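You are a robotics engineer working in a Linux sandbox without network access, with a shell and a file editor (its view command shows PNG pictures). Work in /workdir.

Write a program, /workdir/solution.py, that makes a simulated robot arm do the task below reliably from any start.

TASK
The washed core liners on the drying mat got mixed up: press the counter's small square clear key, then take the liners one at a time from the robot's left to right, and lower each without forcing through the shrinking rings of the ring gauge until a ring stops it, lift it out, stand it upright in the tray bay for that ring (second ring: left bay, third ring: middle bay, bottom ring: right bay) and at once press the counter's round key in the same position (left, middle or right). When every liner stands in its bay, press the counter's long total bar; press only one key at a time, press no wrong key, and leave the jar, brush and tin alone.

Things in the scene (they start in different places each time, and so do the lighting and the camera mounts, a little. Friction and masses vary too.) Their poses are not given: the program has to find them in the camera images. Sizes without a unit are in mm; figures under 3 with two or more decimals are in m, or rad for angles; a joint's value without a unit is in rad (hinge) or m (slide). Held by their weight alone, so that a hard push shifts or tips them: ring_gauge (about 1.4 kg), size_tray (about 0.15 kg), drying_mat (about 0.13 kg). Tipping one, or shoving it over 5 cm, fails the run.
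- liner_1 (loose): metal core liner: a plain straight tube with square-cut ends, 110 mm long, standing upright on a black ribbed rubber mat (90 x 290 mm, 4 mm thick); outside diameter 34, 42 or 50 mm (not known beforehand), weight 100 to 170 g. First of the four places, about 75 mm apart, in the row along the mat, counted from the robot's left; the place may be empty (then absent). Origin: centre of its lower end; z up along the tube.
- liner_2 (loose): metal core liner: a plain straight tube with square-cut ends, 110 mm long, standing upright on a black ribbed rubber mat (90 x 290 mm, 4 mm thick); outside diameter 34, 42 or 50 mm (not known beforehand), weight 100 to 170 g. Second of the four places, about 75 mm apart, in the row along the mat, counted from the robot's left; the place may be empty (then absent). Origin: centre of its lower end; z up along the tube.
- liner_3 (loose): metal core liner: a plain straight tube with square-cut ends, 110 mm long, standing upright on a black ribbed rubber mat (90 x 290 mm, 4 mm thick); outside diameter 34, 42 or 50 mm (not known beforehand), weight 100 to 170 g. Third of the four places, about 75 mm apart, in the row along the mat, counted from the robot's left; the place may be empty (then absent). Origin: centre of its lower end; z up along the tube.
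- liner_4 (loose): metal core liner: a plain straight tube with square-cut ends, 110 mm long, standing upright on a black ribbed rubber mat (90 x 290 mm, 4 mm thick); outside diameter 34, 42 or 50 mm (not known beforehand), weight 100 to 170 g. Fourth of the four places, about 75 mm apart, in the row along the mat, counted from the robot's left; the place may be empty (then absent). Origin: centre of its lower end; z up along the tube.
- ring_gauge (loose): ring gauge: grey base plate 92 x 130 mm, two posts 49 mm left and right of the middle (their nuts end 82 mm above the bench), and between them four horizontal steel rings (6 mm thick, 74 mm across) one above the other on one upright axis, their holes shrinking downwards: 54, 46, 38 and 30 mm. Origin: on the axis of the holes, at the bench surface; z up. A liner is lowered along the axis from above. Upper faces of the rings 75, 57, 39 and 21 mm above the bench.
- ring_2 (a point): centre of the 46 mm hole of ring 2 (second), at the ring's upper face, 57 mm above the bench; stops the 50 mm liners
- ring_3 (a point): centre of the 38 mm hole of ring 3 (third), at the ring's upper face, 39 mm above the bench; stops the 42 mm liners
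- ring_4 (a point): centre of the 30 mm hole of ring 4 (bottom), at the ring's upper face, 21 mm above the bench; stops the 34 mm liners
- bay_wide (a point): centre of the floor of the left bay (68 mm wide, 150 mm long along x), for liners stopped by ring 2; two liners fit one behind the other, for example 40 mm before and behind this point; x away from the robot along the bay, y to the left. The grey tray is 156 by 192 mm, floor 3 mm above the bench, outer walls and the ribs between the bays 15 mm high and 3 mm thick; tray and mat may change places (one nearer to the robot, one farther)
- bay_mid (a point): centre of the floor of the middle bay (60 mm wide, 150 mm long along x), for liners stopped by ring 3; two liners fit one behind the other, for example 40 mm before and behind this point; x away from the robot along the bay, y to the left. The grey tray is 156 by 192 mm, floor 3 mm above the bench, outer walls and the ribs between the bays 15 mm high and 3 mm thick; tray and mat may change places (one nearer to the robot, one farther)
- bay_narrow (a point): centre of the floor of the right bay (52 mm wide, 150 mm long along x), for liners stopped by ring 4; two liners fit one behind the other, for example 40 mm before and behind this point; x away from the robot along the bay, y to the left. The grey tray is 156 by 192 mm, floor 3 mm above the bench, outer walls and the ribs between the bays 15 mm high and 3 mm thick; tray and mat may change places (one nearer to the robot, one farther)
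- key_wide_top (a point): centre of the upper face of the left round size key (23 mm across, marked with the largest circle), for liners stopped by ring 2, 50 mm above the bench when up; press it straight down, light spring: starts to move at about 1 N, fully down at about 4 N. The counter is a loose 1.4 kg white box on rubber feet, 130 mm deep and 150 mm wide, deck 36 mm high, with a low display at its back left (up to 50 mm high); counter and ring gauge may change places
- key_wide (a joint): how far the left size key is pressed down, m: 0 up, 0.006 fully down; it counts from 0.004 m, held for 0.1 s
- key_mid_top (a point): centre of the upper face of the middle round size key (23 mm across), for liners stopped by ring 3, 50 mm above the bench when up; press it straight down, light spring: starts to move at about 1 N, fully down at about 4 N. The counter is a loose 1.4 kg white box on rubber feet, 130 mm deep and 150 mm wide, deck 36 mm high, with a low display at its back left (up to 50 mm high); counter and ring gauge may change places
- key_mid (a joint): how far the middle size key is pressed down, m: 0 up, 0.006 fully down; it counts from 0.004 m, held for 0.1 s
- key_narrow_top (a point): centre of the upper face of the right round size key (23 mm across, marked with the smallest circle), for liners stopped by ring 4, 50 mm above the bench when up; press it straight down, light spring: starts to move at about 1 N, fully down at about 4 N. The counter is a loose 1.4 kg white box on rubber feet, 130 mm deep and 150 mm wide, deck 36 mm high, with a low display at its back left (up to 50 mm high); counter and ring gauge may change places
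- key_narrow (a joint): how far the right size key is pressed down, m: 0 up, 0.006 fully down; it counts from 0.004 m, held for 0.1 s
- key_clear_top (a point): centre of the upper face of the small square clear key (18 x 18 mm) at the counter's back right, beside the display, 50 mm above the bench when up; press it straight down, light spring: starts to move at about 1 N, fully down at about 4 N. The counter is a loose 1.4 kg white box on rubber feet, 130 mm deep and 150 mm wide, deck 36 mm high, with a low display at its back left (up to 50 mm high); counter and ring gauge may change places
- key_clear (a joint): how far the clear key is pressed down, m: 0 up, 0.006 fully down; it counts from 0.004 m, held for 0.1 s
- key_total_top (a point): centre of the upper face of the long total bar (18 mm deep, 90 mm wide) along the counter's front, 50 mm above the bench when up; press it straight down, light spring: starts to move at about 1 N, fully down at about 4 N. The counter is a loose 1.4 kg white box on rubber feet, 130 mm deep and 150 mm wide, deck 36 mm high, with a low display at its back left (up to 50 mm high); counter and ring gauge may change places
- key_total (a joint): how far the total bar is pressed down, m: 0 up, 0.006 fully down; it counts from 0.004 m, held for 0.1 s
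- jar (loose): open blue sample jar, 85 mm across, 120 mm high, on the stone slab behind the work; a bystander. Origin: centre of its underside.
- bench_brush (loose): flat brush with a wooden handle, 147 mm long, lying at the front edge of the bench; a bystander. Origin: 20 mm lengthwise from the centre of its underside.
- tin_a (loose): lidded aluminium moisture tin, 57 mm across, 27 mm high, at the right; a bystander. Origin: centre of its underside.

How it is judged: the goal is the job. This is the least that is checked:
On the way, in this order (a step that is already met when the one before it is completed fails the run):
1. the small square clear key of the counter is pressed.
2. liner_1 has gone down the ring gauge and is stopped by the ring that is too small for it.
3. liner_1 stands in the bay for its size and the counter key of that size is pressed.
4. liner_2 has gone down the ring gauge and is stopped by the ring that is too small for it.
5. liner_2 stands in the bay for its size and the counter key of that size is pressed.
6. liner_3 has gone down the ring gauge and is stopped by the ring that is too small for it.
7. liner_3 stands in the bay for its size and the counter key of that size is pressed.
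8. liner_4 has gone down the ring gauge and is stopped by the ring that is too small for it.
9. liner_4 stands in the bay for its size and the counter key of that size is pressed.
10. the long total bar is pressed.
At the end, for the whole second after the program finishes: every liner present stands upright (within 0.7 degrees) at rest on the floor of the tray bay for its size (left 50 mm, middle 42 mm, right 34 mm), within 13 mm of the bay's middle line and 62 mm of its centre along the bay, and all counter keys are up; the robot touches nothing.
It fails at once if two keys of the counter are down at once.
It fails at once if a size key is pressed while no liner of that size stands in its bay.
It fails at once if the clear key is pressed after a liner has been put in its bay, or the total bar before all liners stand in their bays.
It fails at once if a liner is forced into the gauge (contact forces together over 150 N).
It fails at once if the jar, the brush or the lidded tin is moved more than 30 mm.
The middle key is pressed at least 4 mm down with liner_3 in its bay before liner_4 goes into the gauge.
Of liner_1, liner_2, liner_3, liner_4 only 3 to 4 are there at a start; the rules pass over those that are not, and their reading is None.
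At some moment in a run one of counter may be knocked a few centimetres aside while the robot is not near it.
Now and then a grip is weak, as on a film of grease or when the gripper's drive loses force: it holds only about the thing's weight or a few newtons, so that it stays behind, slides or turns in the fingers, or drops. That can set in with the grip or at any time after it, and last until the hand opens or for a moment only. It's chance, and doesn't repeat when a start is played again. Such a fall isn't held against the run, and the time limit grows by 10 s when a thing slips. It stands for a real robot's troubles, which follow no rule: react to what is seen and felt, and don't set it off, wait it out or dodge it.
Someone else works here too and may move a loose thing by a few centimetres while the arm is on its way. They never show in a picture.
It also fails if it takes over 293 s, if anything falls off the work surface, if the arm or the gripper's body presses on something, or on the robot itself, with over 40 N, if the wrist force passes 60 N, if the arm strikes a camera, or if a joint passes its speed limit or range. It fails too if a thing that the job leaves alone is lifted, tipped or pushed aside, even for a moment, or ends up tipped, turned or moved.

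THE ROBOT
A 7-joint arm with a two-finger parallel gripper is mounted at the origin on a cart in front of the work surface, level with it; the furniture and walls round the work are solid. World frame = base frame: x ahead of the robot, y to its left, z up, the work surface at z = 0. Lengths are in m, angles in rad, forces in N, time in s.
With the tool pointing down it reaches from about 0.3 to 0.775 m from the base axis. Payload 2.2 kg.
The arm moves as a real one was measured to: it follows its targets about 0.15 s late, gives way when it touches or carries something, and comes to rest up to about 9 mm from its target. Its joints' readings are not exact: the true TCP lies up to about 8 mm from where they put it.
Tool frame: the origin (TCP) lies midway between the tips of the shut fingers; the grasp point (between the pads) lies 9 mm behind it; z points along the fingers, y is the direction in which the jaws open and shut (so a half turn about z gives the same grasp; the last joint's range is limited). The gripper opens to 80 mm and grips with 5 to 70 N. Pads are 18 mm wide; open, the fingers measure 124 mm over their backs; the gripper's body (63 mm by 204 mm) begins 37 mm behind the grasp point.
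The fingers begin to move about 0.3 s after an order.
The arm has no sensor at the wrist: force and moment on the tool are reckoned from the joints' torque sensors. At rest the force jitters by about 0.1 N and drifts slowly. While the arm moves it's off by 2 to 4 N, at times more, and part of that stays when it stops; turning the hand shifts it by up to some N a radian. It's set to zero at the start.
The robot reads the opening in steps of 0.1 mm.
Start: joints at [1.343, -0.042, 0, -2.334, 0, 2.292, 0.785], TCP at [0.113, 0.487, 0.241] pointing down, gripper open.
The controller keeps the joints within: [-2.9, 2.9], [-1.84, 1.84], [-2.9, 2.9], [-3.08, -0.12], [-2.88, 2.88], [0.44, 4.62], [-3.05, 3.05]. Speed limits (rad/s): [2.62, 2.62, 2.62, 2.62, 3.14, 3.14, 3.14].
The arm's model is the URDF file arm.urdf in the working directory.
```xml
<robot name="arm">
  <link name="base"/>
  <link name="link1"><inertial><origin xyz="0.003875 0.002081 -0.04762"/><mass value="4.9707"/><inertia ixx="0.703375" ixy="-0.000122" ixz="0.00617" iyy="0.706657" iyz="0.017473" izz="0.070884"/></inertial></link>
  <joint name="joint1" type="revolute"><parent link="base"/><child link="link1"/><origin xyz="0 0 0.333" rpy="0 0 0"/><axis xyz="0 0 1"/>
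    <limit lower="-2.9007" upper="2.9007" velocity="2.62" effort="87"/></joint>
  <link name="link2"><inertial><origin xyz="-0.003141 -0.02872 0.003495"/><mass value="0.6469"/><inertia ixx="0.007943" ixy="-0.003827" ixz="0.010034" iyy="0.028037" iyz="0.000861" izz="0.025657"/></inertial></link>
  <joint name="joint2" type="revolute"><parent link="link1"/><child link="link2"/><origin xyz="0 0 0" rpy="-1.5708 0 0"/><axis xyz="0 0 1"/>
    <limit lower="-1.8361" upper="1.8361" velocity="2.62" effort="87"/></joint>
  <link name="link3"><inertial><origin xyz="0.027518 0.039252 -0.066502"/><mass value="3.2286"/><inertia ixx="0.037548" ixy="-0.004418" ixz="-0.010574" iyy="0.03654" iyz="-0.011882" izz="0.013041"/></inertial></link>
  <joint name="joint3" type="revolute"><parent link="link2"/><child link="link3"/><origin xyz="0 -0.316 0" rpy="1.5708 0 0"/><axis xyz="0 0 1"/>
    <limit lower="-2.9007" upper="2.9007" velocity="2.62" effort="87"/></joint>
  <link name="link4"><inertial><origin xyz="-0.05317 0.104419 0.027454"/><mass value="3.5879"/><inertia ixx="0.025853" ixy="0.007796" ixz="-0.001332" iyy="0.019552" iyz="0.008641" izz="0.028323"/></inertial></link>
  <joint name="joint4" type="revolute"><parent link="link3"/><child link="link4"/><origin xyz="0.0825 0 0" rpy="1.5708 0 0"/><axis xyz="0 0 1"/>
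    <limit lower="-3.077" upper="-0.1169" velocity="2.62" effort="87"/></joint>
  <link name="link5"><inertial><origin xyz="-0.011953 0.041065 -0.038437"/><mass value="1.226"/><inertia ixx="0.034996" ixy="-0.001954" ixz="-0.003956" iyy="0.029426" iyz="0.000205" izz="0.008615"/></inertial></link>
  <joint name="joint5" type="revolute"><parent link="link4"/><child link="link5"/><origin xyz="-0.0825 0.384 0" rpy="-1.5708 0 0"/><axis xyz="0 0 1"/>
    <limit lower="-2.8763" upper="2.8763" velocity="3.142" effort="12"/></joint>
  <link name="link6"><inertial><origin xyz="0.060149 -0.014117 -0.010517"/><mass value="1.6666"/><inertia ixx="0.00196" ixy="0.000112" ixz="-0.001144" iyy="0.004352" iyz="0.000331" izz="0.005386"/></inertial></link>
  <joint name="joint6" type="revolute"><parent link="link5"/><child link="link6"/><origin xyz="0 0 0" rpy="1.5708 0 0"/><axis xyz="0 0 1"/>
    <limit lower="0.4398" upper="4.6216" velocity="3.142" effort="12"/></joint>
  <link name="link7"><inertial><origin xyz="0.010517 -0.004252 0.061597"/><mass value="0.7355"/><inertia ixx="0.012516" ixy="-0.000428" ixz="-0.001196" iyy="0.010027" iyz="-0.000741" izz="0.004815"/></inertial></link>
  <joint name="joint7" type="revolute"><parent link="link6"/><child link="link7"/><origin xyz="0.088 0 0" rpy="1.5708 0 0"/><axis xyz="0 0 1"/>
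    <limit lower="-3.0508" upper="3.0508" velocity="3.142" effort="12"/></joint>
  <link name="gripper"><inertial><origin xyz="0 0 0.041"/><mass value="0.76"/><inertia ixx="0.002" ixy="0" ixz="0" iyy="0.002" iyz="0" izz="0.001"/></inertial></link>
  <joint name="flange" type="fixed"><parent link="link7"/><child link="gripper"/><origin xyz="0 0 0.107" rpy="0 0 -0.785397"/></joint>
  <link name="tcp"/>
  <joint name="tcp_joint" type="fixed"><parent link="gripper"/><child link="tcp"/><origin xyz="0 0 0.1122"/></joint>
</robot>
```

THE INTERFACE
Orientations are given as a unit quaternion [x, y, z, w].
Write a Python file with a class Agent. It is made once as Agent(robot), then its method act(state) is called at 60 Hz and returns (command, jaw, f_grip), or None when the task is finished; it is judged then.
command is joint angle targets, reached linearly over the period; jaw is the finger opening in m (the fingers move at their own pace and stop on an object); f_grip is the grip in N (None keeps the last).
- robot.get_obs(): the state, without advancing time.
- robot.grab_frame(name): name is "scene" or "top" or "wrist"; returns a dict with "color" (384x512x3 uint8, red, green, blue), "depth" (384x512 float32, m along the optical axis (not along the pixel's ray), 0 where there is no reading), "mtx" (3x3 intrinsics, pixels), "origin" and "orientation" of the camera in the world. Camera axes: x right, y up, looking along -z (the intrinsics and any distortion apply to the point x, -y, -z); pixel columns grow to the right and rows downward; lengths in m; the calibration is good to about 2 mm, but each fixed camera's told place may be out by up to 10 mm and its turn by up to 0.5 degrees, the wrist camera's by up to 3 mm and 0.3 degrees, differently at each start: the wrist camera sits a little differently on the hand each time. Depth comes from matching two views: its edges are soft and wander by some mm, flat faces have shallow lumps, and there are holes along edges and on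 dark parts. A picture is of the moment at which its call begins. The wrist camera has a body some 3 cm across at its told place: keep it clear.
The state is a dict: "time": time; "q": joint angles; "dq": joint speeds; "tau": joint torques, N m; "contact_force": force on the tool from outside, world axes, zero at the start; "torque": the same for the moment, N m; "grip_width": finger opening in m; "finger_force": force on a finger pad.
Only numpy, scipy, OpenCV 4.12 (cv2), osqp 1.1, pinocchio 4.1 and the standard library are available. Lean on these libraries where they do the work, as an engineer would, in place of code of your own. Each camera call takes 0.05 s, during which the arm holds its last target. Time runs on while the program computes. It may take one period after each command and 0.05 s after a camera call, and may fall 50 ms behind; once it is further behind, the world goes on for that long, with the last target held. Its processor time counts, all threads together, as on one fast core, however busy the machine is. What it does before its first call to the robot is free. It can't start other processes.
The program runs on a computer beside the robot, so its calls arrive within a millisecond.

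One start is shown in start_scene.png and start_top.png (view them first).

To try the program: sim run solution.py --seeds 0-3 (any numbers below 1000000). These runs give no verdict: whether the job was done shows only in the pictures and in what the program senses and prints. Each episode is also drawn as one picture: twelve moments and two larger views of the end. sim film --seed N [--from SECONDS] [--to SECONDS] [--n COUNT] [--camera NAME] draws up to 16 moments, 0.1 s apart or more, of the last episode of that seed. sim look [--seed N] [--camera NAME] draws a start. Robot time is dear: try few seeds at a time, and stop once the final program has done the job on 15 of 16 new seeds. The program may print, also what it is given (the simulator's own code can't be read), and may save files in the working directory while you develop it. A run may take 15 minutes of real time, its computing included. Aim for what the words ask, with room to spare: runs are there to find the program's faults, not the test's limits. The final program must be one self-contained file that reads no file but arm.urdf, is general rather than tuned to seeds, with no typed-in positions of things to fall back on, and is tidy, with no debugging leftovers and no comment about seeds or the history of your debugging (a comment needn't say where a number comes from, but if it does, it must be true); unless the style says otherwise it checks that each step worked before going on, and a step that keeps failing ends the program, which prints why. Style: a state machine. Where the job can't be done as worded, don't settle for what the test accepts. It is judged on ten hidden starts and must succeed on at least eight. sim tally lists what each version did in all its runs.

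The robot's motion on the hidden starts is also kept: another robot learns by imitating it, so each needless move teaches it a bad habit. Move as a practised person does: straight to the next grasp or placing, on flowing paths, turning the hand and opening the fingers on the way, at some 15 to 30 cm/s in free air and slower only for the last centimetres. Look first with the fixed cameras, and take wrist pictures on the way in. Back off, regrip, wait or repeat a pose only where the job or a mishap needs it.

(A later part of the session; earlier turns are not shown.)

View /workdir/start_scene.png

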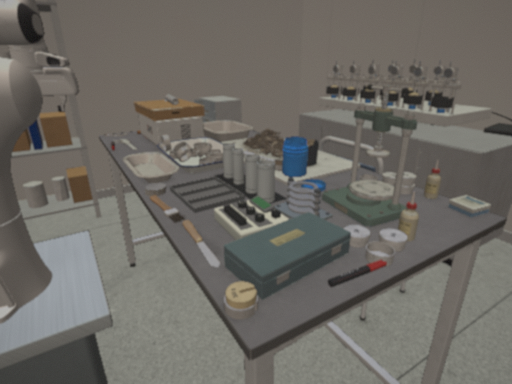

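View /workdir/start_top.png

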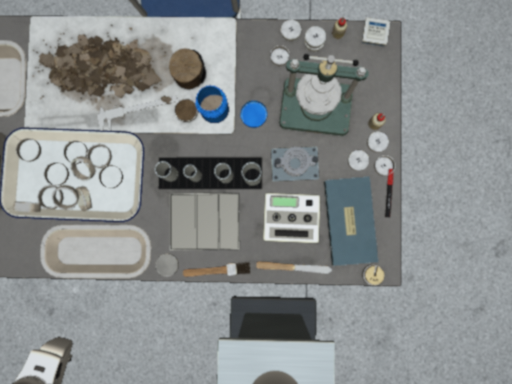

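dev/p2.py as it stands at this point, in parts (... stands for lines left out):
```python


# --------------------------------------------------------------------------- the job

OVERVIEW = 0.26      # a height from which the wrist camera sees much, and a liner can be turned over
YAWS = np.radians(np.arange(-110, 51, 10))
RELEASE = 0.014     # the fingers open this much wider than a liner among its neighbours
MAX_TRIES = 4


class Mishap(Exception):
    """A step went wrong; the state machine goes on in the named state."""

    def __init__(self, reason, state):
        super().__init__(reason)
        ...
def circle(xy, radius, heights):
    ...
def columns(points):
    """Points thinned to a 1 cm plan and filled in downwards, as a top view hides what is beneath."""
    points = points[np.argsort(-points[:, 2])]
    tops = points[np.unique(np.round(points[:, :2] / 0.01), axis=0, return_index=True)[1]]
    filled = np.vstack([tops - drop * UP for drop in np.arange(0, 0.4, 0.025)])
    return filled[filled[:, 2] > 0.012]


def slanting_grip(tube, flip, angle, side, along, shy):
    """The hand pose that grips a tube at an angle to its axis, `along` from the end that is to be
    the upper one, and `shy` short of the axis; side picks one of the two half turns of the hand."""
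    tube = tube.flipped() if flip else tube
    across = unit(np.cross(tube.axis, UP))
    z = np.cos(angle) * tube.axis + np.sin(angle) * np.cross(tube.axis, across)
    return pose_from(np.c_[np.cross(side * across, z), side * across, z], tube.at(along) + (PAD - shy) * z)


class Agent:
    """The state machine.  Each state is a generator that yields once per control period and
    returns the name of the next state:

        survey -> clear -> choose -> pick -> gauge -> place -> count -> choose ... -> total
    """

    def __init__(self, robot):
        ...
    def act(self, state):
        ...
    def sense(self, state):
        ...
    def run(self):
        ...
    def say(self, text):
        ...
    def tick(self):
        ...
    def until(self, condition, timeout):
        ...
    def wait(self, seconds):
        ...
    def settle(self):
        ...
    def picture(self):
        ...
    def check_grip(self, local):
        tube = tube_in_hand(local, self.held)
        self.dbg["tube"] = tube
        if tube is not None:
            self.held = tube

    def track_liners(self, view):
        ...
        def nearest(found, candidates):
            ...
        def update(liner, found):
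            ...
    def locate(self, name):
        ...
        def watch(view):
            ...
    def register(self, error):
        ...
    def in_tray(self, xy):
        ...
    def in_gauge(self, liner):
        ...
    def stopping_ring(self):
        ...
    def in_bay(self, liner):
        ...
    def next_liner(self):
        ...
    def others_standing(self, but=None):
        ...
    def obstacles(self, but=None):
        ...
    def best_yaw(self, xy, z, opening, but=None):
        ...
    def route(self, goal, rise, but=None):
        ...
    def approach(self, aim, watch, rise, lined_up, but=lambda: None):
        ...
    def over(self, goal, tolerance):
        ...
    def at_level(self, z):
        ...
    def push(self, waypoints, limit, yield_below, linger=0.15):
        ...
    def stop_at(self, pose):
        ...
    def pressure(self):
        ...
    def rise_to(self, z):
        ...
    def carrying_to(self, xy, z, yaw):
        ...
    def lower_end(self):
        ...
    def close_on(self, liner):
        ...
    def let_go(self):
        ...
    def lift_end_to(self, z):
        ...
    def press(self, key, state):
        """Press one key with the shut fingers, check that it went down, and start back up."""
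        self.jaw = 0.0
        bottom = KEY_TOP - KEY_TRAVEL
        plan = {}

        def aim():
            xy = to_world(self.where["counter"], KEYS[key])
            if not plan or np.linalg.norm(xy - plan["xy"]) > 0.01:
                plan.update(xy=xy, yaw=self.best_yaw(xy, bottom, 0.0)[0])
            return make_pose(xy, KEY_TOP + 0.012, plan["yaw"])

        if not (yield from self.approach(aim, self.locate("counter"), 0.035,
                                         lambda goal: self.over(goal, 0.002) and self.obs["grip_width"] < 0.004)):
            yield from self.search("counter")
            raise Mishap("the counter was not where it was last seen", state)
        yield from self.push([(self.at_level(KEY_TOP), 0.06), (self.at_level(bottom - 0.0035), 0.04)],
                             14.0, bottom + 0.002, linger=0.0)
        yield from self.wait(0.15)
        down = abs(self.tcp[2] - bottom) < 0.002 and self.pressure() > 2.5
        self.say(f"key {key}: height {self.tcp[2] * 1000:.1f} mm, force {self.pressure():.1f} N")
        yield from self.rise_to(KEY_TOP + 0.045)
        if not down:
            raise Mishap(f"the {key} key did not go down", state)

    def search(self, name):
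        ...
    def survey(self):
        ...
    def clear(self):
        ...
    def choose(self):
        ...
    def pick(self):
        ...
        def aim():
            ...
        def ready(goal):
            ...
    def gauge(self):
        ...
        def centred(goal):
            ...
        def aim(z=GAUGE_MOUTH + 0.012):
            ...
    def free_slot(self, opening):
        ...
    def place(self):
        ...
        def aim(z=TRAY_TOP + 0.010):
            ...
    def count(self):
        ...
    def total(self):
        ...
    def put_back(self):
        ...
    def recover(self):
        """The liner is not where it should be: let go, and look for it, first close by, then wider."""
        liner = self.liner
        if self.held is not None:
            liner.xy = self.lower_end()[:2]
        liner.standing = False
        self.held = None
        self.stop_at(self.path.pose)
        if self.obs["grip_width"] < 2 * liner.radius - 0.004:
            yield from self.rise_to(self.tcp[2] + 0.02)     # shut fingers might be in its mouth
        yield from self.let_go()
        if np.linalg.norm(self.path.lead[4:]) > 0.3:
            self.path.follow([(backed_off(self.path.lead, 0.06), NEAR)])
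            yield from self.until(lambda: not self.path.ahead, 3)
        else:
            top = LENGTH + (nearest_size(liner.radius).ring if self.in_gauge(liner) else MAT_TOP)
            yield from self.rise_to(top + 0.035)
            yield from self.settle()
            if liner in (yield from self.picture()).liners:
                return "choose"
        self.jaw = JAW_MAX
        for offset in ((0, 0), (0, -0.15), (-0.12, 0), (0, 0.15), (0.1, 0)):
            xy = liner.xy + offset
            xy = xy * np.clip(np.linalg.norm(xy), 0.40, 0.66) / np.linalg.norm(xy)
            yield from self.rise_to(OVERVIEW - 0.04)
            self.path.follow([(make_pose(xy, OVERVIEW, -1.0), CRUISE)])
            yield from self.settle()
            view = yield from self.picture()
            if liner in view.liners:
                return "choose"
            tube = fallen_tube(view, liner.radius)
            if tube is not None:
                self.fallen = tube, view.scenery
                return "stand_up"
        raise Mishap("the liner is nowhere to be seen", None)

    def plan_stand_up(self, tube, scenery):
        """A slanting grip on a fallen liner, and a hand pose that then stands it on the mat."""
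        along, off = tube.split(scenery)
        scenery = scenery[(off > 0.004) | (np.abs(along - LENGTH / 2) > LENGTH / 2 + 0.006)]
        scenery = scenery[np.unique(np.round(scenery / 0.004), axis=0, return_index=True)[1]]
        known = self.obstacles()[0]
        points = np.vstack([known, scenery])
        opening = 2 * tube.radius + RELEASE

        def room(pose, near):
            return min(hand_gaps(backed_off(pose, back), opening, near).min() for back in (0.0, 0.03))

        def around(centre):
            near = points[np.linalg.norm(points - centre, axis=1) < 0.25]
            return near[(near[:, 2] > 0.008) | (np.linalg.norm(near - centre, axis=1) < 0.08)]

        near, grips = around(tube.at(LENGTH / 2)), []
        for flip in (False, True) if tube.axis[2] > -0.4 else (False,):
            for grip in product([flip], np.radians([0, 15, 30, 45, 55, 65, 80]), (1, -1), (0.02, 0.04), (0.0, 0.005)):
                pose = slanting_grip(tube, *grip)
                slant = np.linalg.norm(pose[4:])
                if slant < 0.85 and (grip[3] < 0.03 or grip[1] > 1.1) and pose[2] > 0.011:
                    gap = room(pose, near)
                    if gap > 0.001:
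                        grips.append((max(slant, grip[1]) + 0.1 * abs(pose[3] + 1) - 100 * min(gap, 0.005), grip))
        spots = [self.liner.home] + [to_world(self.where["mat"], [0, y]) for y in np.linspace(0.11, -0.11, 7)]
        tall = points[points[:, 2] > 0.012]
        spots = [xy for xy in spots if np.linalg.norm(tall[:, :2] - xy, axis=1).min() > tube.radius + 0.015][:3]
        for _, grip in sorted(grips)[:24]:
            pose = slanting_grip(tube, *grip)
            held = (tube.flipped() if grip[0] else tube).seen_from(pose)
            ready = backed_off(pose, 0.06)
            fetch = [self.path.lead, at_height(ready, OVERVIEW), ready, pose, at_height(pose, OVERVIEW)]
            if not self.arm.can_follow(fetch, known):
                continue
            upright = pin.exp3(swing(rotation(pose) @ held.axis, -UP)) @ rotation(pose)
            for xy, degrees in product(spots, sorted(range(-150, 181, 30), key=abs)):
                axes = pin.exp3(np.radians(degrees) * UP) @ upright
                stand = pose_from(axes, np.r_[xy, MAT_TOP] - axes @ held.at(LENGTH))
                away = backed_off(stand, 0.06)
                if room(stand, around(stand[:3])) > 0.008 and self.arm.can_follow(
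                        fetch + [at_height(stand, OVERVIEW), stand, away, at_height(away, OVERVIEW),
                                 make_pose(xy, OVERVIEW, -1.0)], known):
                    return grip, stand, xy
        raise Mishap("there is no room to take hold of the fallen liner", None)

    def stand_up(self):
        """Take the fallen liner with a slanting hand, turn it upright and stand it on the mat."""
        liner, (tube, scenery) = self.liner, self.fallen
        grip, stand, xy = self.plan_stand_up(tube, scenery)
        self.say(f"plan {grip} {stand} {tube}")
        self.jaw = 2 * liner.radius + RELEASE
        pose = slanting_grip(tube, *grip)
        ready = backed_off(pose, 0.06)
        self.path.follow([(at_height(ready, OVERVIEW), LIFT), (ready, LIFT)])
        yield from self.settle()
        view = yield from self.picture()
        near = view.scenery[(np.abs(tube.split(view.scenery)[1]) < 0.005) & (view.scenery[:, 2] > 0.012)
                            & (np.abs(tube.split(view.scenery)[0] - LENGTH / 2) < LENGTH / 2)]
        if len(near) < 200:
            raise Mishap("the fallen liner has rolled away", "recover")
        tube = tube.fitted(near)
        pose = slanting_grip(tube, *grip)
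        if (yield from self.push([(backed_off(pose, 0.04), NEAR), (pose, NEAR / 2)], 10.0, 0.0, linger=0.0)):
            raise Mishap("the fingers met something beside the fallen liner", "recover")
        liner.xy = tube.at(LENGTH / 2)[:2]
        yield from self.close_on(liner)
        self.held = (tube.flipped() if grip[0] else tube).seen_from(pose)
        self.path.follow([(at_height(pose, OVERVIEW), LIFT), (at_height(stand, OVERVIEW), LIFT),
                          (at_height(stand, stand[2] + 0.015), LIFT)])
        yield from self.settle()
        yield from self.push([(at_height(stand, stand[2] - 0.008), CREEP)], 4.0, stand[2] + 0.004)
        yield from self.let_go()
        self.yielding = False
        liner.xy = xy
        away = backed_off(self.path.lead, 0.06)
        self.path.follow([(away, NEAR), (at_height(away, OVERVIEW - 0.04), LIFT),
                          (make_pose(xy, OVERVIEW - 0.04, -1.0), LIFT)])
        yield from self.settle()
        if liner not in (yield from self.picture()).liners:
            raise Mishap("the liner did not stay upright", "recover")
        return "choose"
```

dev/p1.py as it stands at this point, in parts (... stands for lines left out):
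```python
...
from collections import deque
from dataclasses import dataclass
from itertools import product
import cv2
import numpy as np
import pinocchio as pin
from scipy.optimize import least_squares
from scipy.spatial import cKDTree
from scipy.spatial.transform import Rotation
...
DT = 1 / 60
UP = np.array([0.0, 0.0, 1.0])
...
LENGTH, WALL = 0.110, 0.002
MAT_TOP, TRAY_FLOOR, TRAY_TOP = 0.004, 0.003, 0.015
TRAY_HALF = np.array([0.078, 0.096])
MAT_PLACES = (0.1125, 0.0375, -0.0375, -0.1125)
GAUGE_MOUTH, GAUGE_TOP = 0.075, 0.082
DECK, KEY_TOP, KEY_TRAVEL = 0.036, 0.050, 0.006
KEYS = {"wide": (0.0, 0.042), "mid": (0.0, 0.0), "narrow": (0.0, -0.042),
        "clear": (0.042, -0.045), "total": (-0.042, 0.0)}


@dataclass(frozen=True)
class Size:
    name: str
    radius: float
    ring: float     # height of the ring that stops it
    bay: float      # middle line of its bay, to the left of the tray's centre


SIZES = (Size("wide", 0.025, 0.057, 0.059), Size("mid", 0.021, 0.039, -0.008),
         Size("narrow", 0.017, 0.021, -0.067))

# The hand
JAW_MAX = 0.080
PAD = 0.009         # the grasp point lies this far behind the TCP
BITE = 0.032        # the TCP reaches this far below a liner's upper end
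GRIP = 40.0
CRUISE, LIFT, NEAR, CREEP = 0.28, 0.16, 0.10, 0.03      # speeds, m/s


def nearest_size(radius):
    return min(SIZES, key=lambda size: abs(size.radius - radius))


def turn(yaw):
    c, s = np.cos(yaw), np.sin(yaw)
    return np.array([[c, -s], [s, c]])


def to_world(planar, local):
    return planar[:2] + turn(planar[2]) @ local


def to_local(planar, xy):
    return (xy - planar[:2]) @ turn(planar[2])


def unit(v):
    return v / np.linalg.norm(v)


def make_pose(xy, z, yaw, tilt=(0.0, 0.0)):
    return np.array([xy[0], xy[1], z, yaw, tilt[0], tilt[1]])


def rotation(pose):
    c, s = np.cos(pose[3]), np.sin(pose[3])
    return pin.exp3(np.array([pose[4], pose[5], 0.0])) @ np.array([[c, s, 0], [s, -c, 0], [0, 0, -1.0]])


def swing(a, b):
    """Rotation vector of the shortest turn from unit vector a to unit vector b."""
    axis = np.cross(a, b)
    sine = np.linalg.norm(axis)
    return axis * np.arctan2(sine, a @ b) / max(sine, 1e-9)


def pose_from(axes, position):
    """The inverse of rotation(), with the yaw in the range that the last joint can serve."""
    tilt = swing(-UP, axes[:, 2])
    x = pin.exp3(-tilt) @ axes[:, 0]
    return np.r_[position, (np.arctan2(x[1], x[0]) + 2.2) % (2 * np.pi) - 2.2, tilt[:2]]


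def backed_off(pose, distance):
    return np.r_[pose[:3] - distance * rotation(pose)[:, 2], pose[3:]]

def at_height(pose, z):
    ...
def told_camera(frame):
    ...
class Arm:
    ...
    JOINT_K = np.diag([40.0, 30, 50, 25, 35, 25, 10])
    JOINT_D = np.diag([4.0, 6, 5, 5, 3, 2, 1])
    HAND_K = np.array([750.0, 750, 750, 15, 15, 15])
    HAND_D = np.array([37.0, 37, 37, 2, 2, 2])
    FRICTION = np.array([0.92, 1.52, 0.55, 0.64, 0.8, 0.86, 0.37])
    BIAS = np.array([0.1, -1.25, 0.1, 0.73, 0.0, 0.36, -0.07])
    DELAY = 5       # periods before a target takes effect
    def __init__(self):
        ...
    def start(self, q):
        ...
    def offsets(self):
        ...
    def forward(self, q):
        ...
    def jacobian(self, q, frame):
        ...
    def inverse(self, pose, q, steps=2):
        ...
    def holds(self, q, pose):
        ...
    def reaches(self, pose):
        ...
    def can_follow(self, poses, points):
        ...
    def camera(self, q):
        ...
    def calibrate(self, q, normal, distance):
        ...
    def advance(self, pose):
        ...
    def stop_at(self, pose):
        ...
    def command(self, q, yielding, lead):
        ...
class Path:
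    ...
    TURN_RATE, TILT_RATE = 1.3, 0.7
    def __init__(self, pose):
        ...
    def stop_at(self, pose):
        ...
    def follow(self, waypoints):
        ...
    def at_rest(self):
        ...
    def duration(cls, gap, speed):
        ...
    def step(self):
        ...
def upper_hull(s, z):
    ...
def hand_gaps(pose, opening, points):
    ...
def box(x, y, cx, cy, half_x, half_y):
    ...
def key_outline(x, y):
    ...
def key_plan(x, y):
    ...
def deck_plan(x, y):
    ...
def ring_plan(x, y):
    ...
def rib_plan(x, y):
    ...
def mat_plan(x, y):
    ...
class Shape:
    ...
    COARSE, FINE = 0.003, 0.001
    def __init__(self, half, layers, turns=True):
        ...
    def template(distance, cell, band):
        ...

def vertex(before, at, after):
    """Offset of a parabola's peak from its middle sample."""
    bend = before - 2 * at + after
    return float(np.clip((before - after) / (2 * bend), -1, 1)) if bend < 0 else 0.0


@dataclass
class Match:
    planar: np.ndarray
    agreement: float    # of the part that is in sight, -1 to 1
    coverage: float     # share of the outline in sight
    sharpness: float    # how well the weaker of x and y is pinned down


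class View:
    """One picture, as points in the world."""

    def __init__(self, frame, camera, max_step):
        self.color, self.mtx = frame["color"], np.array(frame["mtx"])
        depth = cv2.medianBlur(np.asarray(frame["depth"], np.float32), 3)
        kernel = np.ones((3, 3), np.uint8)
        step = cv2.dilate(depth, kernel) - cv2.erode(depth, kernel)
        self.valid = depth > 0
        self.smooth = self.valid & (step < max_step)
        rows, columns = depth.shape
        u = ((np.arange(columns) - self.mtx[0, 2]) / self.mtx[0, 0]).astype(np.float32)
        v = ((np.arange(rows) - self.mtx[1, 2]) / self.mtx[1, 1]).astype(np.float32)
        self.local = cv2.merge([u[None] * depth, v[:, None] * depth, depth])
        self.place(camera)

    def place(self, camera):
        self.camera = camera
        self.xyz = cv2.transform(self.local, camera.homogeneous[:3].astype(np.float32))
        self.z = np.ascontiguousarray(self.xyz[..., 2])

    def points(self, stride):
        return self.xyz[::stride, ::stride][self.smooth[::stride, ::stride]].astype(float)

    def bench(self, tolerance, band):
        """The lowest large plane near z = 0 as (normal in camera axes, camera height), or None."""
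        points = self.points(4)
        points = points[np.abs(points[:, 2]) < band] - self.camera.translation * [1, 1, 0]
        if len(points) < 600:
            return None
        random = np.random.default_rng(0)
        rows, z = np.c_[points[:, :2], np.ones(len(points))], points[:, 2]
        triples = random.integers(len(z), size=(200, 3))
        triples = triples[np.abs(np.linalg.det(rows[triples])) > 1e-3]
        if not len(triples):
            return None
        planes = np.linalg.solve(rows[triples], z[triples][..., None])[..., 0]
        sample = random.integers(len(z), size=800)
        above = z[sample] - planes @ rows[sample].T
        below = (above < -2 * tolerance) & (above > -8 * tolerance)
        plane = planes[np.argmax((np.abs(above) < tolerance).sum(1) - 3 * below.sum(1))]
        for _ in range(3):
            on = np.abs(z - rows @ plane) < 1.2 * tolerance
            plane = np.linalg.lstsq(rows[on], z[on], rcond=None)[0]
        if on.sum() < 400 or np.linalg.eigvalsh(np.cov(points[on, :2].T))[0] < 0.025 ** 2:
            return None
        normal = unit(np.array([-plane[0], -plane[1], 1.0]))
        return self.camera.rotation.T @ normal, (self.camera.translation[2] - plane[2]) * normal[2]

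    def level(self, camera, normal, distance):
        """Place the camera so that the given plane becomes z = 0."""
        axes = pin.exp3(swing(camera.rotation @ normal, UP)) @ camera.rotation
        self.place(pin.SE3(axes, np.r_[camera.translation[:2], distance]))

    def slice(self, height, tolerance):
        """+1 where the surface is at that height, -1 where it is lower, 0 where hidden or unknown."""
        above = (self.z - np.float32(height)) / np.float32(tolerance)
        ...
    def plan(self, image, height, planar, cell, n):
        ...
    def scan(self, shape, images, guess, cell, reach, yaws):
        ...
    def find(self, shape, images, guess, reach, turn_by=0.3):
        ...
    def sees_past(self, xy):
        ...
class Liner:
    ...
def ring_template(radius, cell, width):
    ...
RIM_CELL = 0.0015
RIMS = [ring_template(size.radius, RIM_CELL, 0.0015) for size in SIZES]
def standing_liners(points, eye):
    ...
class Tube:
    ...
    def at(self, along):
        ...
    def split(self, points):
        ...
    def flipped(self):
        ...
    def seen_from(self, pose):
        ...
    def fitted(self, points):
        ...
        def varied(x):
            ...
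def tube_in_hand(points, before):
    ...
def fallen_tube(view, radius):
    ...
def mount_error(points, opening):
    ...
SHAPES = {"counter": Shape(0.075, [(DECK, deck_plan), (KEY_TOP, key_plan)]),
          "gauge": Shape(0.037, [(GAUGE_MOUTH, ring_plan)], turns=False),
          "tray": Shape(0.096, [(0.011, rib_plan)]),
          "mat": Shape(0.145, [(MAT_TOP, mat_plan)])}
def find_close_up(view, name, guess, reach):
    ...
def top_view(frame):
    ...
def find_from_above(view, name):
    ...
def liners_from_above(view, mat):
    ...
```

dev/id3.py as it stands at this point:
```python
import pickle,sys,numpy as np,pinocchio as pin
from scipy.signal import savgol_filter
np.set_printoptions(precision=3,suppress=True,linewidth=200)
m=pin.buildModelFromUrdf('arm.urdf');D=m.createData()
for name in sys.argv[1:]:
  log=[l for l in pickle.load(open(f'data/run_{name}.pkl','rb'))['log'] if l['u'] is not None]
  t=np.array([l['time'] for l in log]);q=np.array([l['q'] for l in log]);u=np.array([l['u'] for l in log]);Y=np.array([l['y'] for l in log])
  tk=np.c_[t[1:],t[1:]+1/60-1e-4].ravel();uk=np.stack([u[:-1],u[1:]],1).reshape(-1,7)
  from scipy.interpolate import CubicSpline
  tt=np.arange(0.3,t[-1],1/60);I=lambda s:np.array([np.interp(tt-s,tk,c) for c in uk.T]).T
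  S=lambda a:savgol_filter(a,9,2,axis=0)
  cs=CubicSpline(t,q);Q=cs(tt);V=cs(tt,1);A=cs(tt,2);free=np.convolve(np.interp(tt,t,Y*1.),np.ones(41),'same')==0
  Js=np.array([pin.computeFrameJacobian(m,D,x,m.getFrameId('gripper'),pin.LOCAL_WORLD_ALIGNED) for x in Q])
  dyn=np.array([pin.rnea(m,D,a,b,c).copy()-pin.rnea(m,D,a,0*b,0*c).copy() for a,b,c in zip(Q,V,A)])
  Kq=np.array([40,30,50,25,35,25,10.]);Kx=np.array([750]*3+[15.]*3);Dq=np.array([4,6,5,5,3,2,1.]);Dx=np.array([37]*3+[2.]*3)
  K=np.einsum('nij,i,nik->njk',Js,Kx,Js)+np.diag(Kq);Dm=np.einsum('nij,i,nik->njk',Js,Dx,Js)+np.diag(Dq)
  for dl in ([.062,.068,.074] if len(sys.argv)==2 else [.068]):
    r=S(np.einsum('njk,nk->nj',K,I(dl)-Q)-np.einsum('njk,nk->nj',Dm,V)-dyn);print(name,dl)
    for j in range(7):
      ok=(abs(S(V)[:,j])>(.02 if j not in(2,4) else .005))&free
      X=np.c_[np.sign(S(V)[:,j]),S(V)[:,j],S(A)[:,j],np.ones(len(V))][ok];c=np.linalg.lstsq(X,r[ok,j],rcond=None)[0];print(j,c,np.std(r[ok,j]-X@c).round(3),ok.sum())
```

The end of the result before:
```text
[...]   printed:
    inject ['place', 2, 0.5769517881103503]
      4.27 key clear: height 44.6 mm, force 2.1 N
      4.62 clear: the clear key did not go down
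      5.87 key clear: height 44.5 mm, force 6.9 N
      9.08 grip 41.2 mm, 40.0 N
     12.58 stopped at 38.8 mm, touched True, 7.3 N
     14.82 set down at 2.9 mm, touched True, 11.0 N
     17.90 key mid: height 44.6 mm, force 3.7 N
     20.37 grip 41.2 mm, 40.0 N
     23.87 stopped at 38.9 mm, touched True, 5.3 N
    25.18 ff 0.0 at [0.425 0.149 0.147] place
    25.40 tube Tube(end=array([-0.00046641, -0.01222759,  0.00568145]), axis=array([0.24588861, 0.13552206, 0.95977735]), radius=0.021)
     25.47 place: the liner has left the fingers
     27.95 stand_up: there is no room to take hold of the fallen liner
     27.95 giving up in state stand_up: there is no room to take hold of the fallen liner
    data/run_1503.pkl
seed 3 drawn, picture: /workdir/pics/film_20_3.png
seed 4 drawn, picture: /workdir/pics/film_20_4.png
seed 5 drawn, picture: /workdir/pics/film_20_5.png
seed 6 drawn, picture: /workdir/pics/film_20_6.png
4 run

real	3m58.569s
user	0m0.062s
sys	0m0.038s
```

```bash
cd /workdir; python - <<'E'
import cv2,numpy as np
cv2.imwrite('data/b.png',np.vstack([cv2.imread(f'pics/film_20_{k}.png')[675:] for k in (3,5,6)]))
E
python dev/show.py 1503 3.4 4.6 3 | cut -c1-170;python dev/show.py 0738 30 48 0 | cut -c1-170
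```

View /workdir/data/b.png

View /workdir/pics/film_20_4.png

```text
3.40 [675.  -98.8  81.4] ref[674.1 -98.1  73.3] yaw-1.05 e[ 4.7 -4.9 -3.8 -9.6 -0.1  8.5 -3.2] F[-0.6 -7.5  0.1] w0.5 ff0 
3.45 [675.3 -98.4  76.4] ref[674.1 -98.1  68.8] yaw-1.05 e[ 3.8 -5.1 -3.7 -9.7 -0.3  8.4 -2.7] F[-0.2 -7.2  0.4] w0.5 ff0 
3.50 [675.2 -97.9  71.5] ref[674.1 -98.1  64.7] yaw-1.05 e[ 3.2 -4.6 -3.7 -8.3 -0.4  6.6 -2.6] F[ 0.  -6.3  1. ] w0.5 ff0 
3.55 [675.1 -97.7  67.1] ref[674.1 -98.1  61. ] yaw-1.05 e[ 3.  -4.  -3.7 -6.8 -0.5  4.8 -2.6] F[ 0.  -6.9  0.3] w0.5 ff0 
3.60 [674.9 -97.6  63.1] ref[674.  -98.1  57.6] yaw-1.05 e[ 3.  -3.2 -3.7 -5.3 -0.6  3.4 -2.6] F[-0.6 -7.1  0.4] w0.5 ff0 
3.65 [674.7 -97.6  59.6] ref[674.  -98.1  54.7] yaw-1.05 e[ 3.  -2.2 -3.8 -3.8 -0.6  2.4 -2.5] F[-1.2 -7.6 -0.7] w0.5 ff0 
3.70 [674.5 -97.5  56.6] ref[674.  -98.1  52. ] yaw-1.05 e[ 3.  -1.2 -3.7 -2.3 -0.7  1.7 -2.5] F[-1.9 -6.5 -0.6] w0.5 ff0 
3.75 [674.3 -97.5  53.9] ref[674.  -98.1  49.5] yaw-1.05 e[ 3.  -0.2 -3.7 -0.9 -0.7  1.1 -2.5] F[-2.5 -7.   0.2] w0.5 ff0 
3.80 [674.  -97.5  51.5] ref[674.  -98.1  47.2] yaw-1.05 e[ 3.   0.8 -3.7  0.4 -0.7  0.7 -2.5] F[-2.  -7.  -0.1] w0.5 ff0 
3.85 [674.  -97.5  49.3] ref[674.  -98.1  45.2] yaw-1.05 e[ 3.   1.5 -3.7  1.1 -0.8  0.3 -2.5] F[-2.2 -6.9  0.1] w0.5 ff1 
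3.90 [674.  -97.4  47.6] ref[674.  -98.1  43.5] yaw-1.05 e[ 3.   2.4 -3.8  1.1 -0.8  1.4 -2.4] F[-2.3 -6.1  1.4] w0.5 ff1 
3.95 [674.  -97.4  46.3] ref[674.  -98.1  42.2] yaw-1.05 e[ 3.   3.5 -3.7  1.  -0.8  3.2 -2.4] F[-2.2 -5.3  1.1] w0.5 ff1 
4.00 [674.  -97.4  45.5] ref[674.  -98.1  41.3] yaw-1.05 e[ 3.   4.8 -3.7  1.  -0.8  4.8 -2.3] F[-2.7 -5.3  1.8] w0.5 ff2 Y
4.05 [674.  -97.4  44.9] ref[674.  -98.1  40.8] yaw-1.05 e[ 3.   6.  -3.7  1.4 -0.8  5.8 -2.2] F[-2.2 -5.3  2.6] w0.5 ff2 Y
4.10 [674.  -97.4  44.6] ref[674.  -98.1  40.6] yaw-1.05 e[ 3.   7.  -3.7  1.8 -0.8  6.3 -2.2] F[-1.8 -5.4  2.6] w0.5 ff2 Y
4.15 [674.  -97.4  44.6] ref[674.  -98.1  40.5] yaw-1.05 e[ 3.   7.8 -3.7  2.1 -0.8  6.9 -2.2] F[-2.1 -5.5  3.1] w0.5 ff2 Y
4.20 [674.  -97.4  44.6] ref[674.  -98.1  40.5] yaw-1.05 e[ 3.   8.2 -3.7  2.2 -0.8  7.1 -2.2] F[-1.7 -5.5  2.8] w0.5 ff2 Y
4.25 [674.  -97.4  44.6] ref[674.  -98.1  40.5] yaw-1.05 e[ 3.   8.2 -3.8  2.2 -0.8  7.2 -2.2] F[-1.8 -5.5  2.8] w0.5 ff2 Y
4.27 ## key clear: height 44.6 mm, force 2.1 N
4.30 [674.  -97.4  44.6] ref[674.  -98.1  40.7] yaw-1.05 e[ 3.   8.2 -3.8  2.2 -0.8  7.2 -2.2] F[-2.1 -5.5  3. ] w0.5 ff2 
4.35 [674.  -97.4  44.6] ref[674.  -98.1  41.5] yaw-1.05 e[ 3.   8.2 -3.8  2.2 -0.8  7.2 -2.2] F[-2.  -5.4  2.8] w0.5 ff2 
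4.40 [674.  -97.4  44.6] ref[674.  -98.1  43.6] yaw-1.05 e[ 3.   7.4 -3.8  1.9 -0.8  6.7 -2.3] F[-1.9 -5.5  2.7] w0.5 ff2 
4.45 [674.  -97.5  44.7] ref[674.  -98.1  47.1] yaw-1.05 e[ 3.   5.1 -3.7  1.1 -0.8  5.  -2.2] F[-2.4 -5.5  2.5] w0.5 ff2 
4.50 [674.2 -97.4  45.3] ref[674.  -98.1  52.1] yaw-1.05 e[ 3.   1.2 -3.8 -0.3 -0.8  2.1 -2.1] F[-3.1 -5.9  1. ] w0.5 ff2 
4.55 [674.2 -97.4  47.6] ref[674.  -98.1  58.5] yaw-1.05 e[ 3.  -2.6 -3.8 -2.1 -0.8  0.8 -2. ] F[-2.7 -5.5  0.7] w0.5 ff1 
4.60 [674.3 -97.5  51.7] ref[674.  -98.1  65.9] yaw-1.05 e[ 3.  -5.8 -3.7 -4.1 -0.8  0.4 -1.9] F[-2.5 -7.4 -1. ] w0.5 ff0 
errors [ 0.  10.6  3.9  4.  20.9 -6.2  0.   2.2  1.7  0.6  1.4] cpu [   0.     1.5  113.3 4221.3]
30.18 ## stand_up
30.18 ## plan (False, np.float64(1.1344640137963142), 1, 0.02, 0.0) [ 0.63809102  0.22543067  0.09019644  2.03151701 -1.01617608 -0.50437562] Tube(end=array([0.53361675, 
30.18 PIC51  tcp[528.1  89.7 260.5] L [432.8 193.9 113. ] [528.2  90.9   0. ] [618.  159.3 113. ]
34.02 PIC52 UNTRUSTED1 tcp[533.9  83.5  77.5] L [432.8 193.9 113. ] [528.2  90.9   0. ] [618.  159.3 113. ]
35.84 ## grip 33.3 mm, 40.0 N
45.88 ## choose
45.88 ## pick
45.88 PIC53  tcp[632.9 232.4 220.6] L [432.8 193.9 113. ] [634.1 235.  113.5] [617.1 158.8 114. ]
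46.09 PIC54  tcp[633.6 232.7 215. ] L [432.8 193.9 113. ] [634.2 235.1 113.7] [617.2 158.8 114. ]
46.31 PIC55  tcp[634.1 233.1 183.7] L [432.8 193.9 113. ] [634.1 235.2 114.4] [617.1 158.9 114.7]
46.52 PIC56  tcp[634.  234.9 151.1] L [432.8 193.9 113. ] [634.2 235.5 114.8] [617.1 159.2 115.1]
47.64 ## grip 33.3 mm, 40.0 N
47.86 ## place
errors [  0.   13.3   1.9  10.8  22.7 -12.7   0.    3.7  -0.6   0.1   1.5] cpu [   0.     1.5   86.5 1674.8]
```

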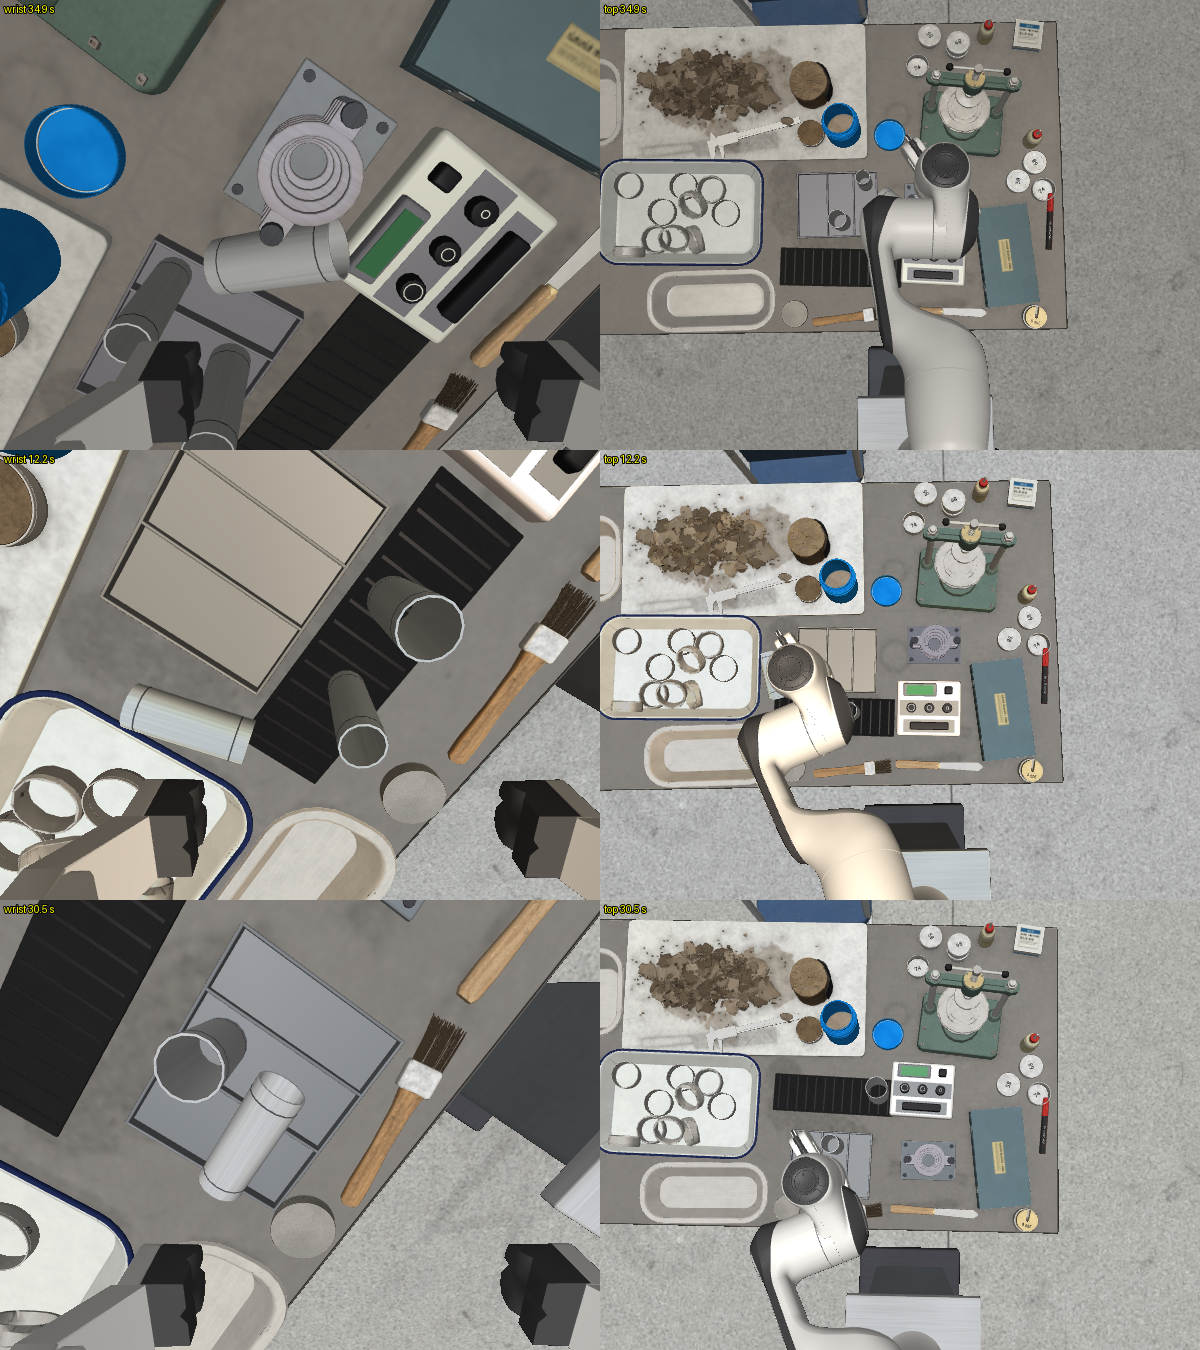

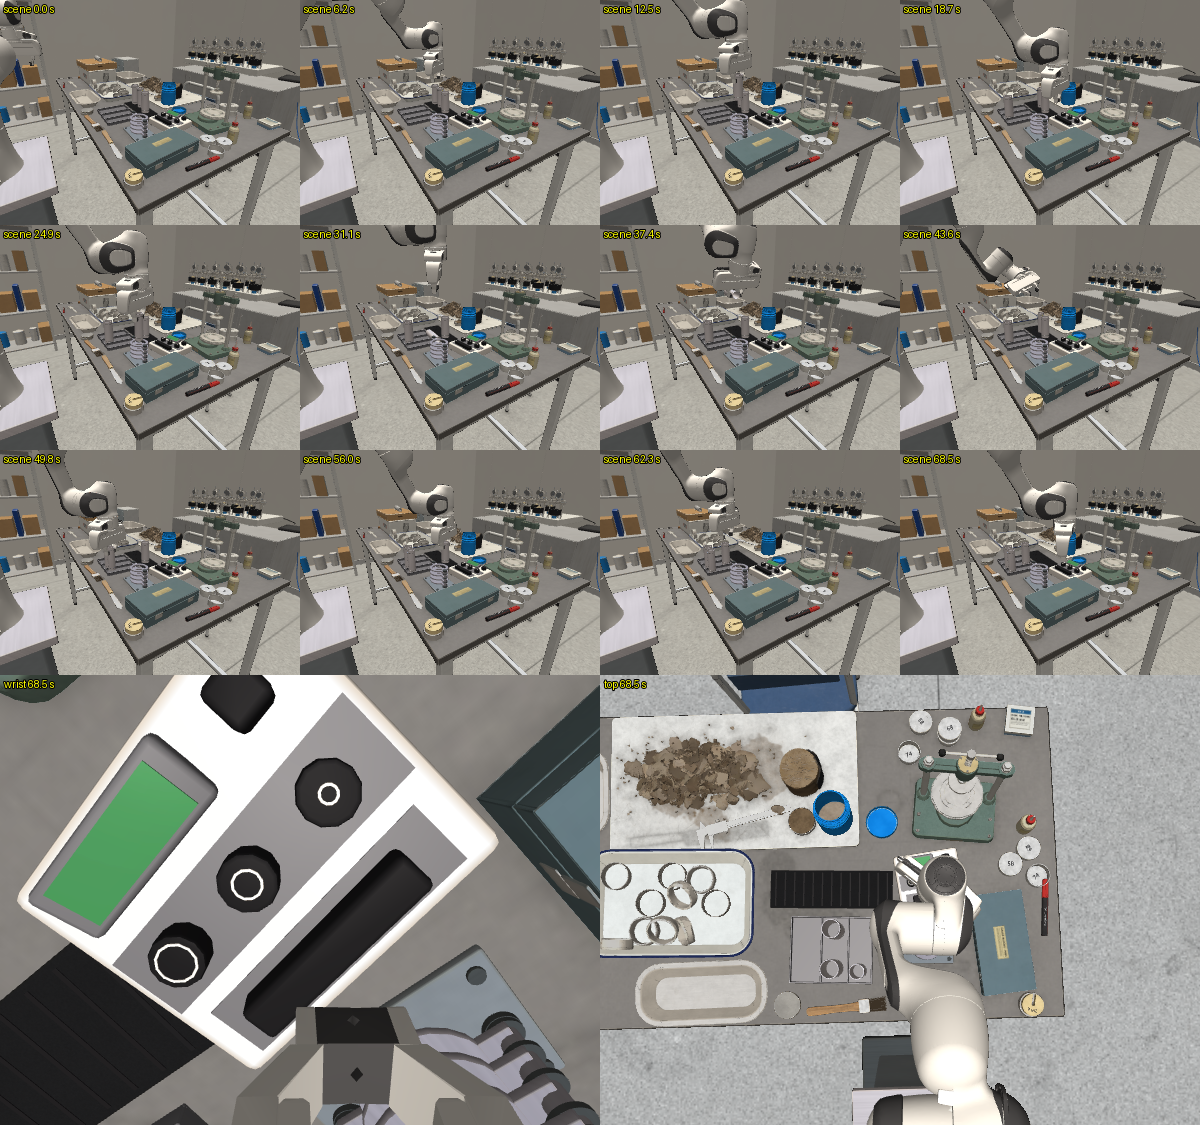

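```bash
cd /workdir; python - <<'E'
p=open('dev/p2.py').read()
def rep(a,b):
    global p
    assert p.count(a)==1,(a,p.count(a));p=p.replace(a,b)
rep("self.at_level(bottom - 0.0035)","self.at_level(bottom - 0.005)")
rep("and self.pressure() > 2.5\n",'and self.obs["finger_force"] > 1.2\n')
rep("""force {self.pressure():.1f} N")
        yield from self.rise_to(KEY""","""force {self.pressure():.1f} N {self.obs['finger_force']:.1f}")
        yield from self.rise_to(KEY""")
rep("if tube is not None:\n            self.held = tube","if tube is not None and tube.end[2] < -0.005:\n            self.held = tube")
i=p.index("def slanting_grip(");j=p.index("class Agent:")
p=p[:i]+'''@dataclass
class Grip:
    """A way to take hold of a fallen liner."""
    flip: bool      # whether its lower end is to become the upper one
    angle: float    # between the fingers and its axis
    roll: float     # of the hand about its axis
    side: int       # which of the hand's two half turns
    along: float    # from the end that is to be the upper one
    shy: float      # how far the pads stop short of its axis

    def pose(self, tube):
        tube = tube.flipped() if self.flip else tube
        across = pin.exp3(self.roll * tube.axis) @ unit(np.cross(tube.axis, UP))
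        y, z = self.side * across, np.cos(self.angle) * tube.axis + np.sin(self.angle) * np.cross(tube.axis, across)
        return pose_from(np.c_[np.cross(y, z), y, z], tube.at(self.along) + (PAD - self.shy) * z)

    def held(self, tube):
        return (tube.flipped() if self.flip else tube).seen_from(self.pose(tube))


def all_grips():
    reaches = [(angle, 0.018) for angle in (0, 20, 35, 45, 55, 65, 78)]
    reaches += [(angle, along) for angle in (65, 78, 90, 105) for along in (0.012, 0.033, 0.055)]
    return [Grip(flip, np.radians(angle), roll, side, along, shy) for flip, (angle, along), roll, side, shy in
            product((False, True), reaches, (0, -0.22, 0.22, -0.45, 0.45), (1, -1), (0.0, 0.006))]


def thinned(points, cell):
    return points[np.unique(np.round(points / cell), axis=0, return_index=True)[1]]


class Surroundings:
    """Points round a fallen liner, for checking slanting hand poses."""

    def __init__(self, tube, scenery, known):
        along, off = tube.split(scenery)
        scenery = scenery[(off > 0.004) | (np.abs(along - LENGTH / 2) > LENGTH / 2 + 0.005)]
        close = np.linalg.norm(scenery - tube.at(LENGTH / 2), axis=1) < 0.09
        self.points = np.vstack([known, thinned(scenery[close], 0.003), thinned(scenery[~close], 0.008)])
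        self.points = self.points[self.points[:, 2] > 0.006]
        self.tall = self.points[self.points[:, 2] > TRAY_TOP + 0.005]
        self.tree = cKDTree(self.points)

    def room(self, pose, opening):
        """The least gap between the hand and anything, at the pose and on the way in to it."""
        corners = np.array([(x, y, z) for half_x, half_y, z in ((0.009, opening / 2 + 0.015, 0), (0.032, 0.102, -0.046))
                            for x in (-half_x, half_x) for y in (-half_y, half_y)])
        gap = (corners @ rotation(pose)[2]).min() + pose[2] - MAT_TOP
        for back in (0.0, 0.025, 0.05):
            if gap > 0:
                at = backed_off(pose, back)
                near = self.points[self.tree.query_ball_point(backed_off(at, 0.07)[:3], 0.125)]
                gap = min(gap, hand_gaps(at, opening, near).min(initial=1.0))
        return gap

    def free_radius(self, xy):
        return np.linalg.norm(self.tall[:, :2] - xy, axis=1).min()


'''+p[j:]
i=p.index("    def plan_stand_up(");j=p.index("    def stand_up(")
p=p[:i]+'''    def plan_rescue(self, tube, scenery):
        """A grip on a fallen liner and a hand pose to put it down with: upright on the mat if that
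        grip allows it, else lying where there is more room.  Returns (grip, pose, upright)."""
        known = self.obstacles()[0]
        around = Surroundings(tube, scenery, known)
        opening = 2 * tube.radius + TIGHT
        grips = []
        for grip in all_grips():
            pose = grip.pose(tube)
            slant = np.linalg.norm(pose[4:])
            if slant < 0.85 and not (grip.flip and tube.axis[2] < -0.5):
                gap = around.room(pose, opening)
                if gap > 0.001:
                    cost = max(slant, grip.angle) + 0.1 * abs(pose[3] + 1) + 0.3 * abs(grip.roll) + 10 * grip.shy
                    grips.append((cost - 100 * min(gap, 0.004), grip))
        grips = [grip for _, grip in sorted(grips, key=lambda option: option[0])]
        self.dbg["grips"] = len(grips)
        mat = [to_world(self.where["mat"], [0, y]) for y in np.linspace(0.11, -0.11, 7)]
        bays = [to_world(self.where["tray"], [0, size.bay]) for size in SIZES[:2]]
        stands = [xy for xy in [self.liner.home] + mat if around.free_radius(xy) > tube.radius + 0.02]
        stands = stands[:1] + sorted(stands[1:], key=around.free_radius)[-2:]
        beds = [xy for xy in sorted(mat[1:-1] + bays, key=around.free_radius)[:-3:-1]
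                if around.free_radius(xy) > LENGTH / 2 + 0.008]

        def standing(axes, held):
            axes = pin.exp3(swing(axes @ held.axis, -UP)) @ axes
            for xy, degrees in product(stands, sorted(range(-150, 181, 30), key=abs)):
                turned = pin.exp3(np.radians(degrees) * UP) @ axes
                yield pose_from(turned, np.r_[xy, MAT_TOP] - turned @ held.at(LENGTH))

        def lying(_, held):
            for xy in beds:
                # Along its bay in the tray; along the mat otherwise.
                heading = self.where["tray"][2] if self.in_tray(xy) else self.where["mat"][2] + np.pi / 2
                for yaw in (heading, heading - np.pi):
                    axes = rotation(make_pose(xy, 0, yaw))
                    axis = axes @ held.axis
                    axes = pin.exp3(swing(axis, unit(axis * [1, 1, 0]))) @ axes
                    yield pose_from(axes, np.r_[xy, MAT_TOP + tube.radius + 0.003] - axes @ held.at(LENGTH / 2))

        for endings, choices in ((standing, [grip for grip in grips if grip.angle < 1.4 and grip.along < 0.04]),
                                 (lying, grips)):
            for grip in choices[:20]:
                pose = grip.pose(tube)
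                ready = backed_off(pose, 0.06)
                fetch = [self.path.lead, at_height(ready, OVERVIEW), ready, pose, ready, at_height(ready, OVERVIEW)]
                if not self.arm.can_follow(fetch, known):
                    continue
                for down in endings(rotation(pose), grip.held(tube)):
                    away = backed_off(down, 0.06)
                    if around.room(down, opening) > (0.008 if endings is standing else 0.0) and self.arm.can_follow(
                            fetch + [at_height(down, OVERVIEW), down, away, at_height(away, OVERVIEW),
                                     make_pose(away, OVERVIEW, -1.0)], known):
                        return grip, down, endings is standing
        return None

'''+p[j:]
rep("MAX_TRIES = 4\n","TIGHT = 0.008       # and this much wider than a fallen one\nMAX_TRIES = 4\n")
open('dev/p2.py','w').write(p)
E
cat > dev/h.py <<'E'
import pickle,sys,time
exec(open('dev/p1.py').read()+open('dev/p2.py').read())
np.set_printoptions(precision=3,suppress=True,linewidth=200)
def dec(f): return dict(f,depth=cv2.imdecode(f['depth'],-1).astype('f4')/5e3,color=cv2.imdecode(f['color'],1))
def load(name,k=-1):
    d=pickle.load(open(f'data/run_{name}.pkl','rb'))
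    class R:
        i=0
        def get_obs(s): return d['frames'][s.i][1]
        def grab_frame(s,n): return dec(d['frames'][s.i if n=='wrist' else 0][2])
    r=R();r.i=1;a=Agent(r);a.act(d['frames'][0][1])
    t,i,m,dbg,wh,err,L,tcp,held=d['pics'][k];r.i=i;q=r.get_obs()['q']
    a.clutter[:,:2]+=np.median([wh[n][:2]-a.where[n][:2] for n in wh],axis=0)
    a.arm.errors=err.copy();a.arm.applied=err.copy();a.where=wh;a.rough=set();a.arm.start(q+err[:7]);a.sense(r.get_obs());a.path=Path(pose_from(a.hand.rotation,a.tcp))
    H=d['pics'][12][6]
    a.liners=[Liner(x,rr,z or .114,9,z>0,h[0]) for (x,rr,z),h in zip(L,H)];a.liner=next((l for l in a.liners if not l.standing),None)
    g=a.picture()
    try:
        while 1: next(g)
    except StopIteration as e: v=e.value
    return a,v
if __name__=='__main__':
  for name in sys.argv[1:]:
    n,*k=name.split(':');a,v=load(n,*map(int,k));t=time.time();tube=fallen_tube(v,a.liner.radius);print(name,tube,time.time()-t)
    if tube: print(a.plan_rescue(tube,v.scenery),a.dbg,time.time()-t)
E
python dev/h.py 2597 5383 1503 0738:49
```

```text
  0.00 survey
2597 Tube(end=array([0.558, 0.013, 0.058]), axis=array([ 0.603,  0.734, -0.312]), radius=0.025) 0.6126091480255127
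None {'trusted': True, 'plane': True, 'grips': 9} 1.5662753582000732
  0.00 survey
5383 Tube(end=array([0.519, 0.335, 0.025]), axis=array([ 0.969,  0.244, -0.04 ]), radius=0.021) 0.6682333946228027
(Grip(flip=True, angle=np.float64(1.5707963267948966), roll=0.22, side=-1, along=0.012, shy=0.006), array([ 0.651,  0.252,  0.025, -0.017,  0.   ,  0.   ]), False) {'trusted': True, 'plane': True, 'grips': 30} 1.4550645351409912
  0.00 survey
1503 Tube(end=array([0.442, 0.189, 0.043]), axis=array([-0.014,  0.983, -0.182]), radius=0.021) 0.28719091415405273
None {'trusted': True, 'plane': True, 'grips': 172} 1.6924500465393066
  0.00 survey
0738:49 Tube(end=array([0.533, 0.085, 0.032]), axis=array([ 0.066,  0.998, -0.002]), radius=0.017) 0.6214499473571777
(Grip(flip=False, angle=np.float64(1.1344640137963142), roll=0, side=1, along=0.018, shy=0.0), array([ 0.638,  0.225,  0.092,  2.028, -1.018, -0.501]), True) {'trusted': True, 'plane': True, 'grips': 74} 1.6072518825531006
```

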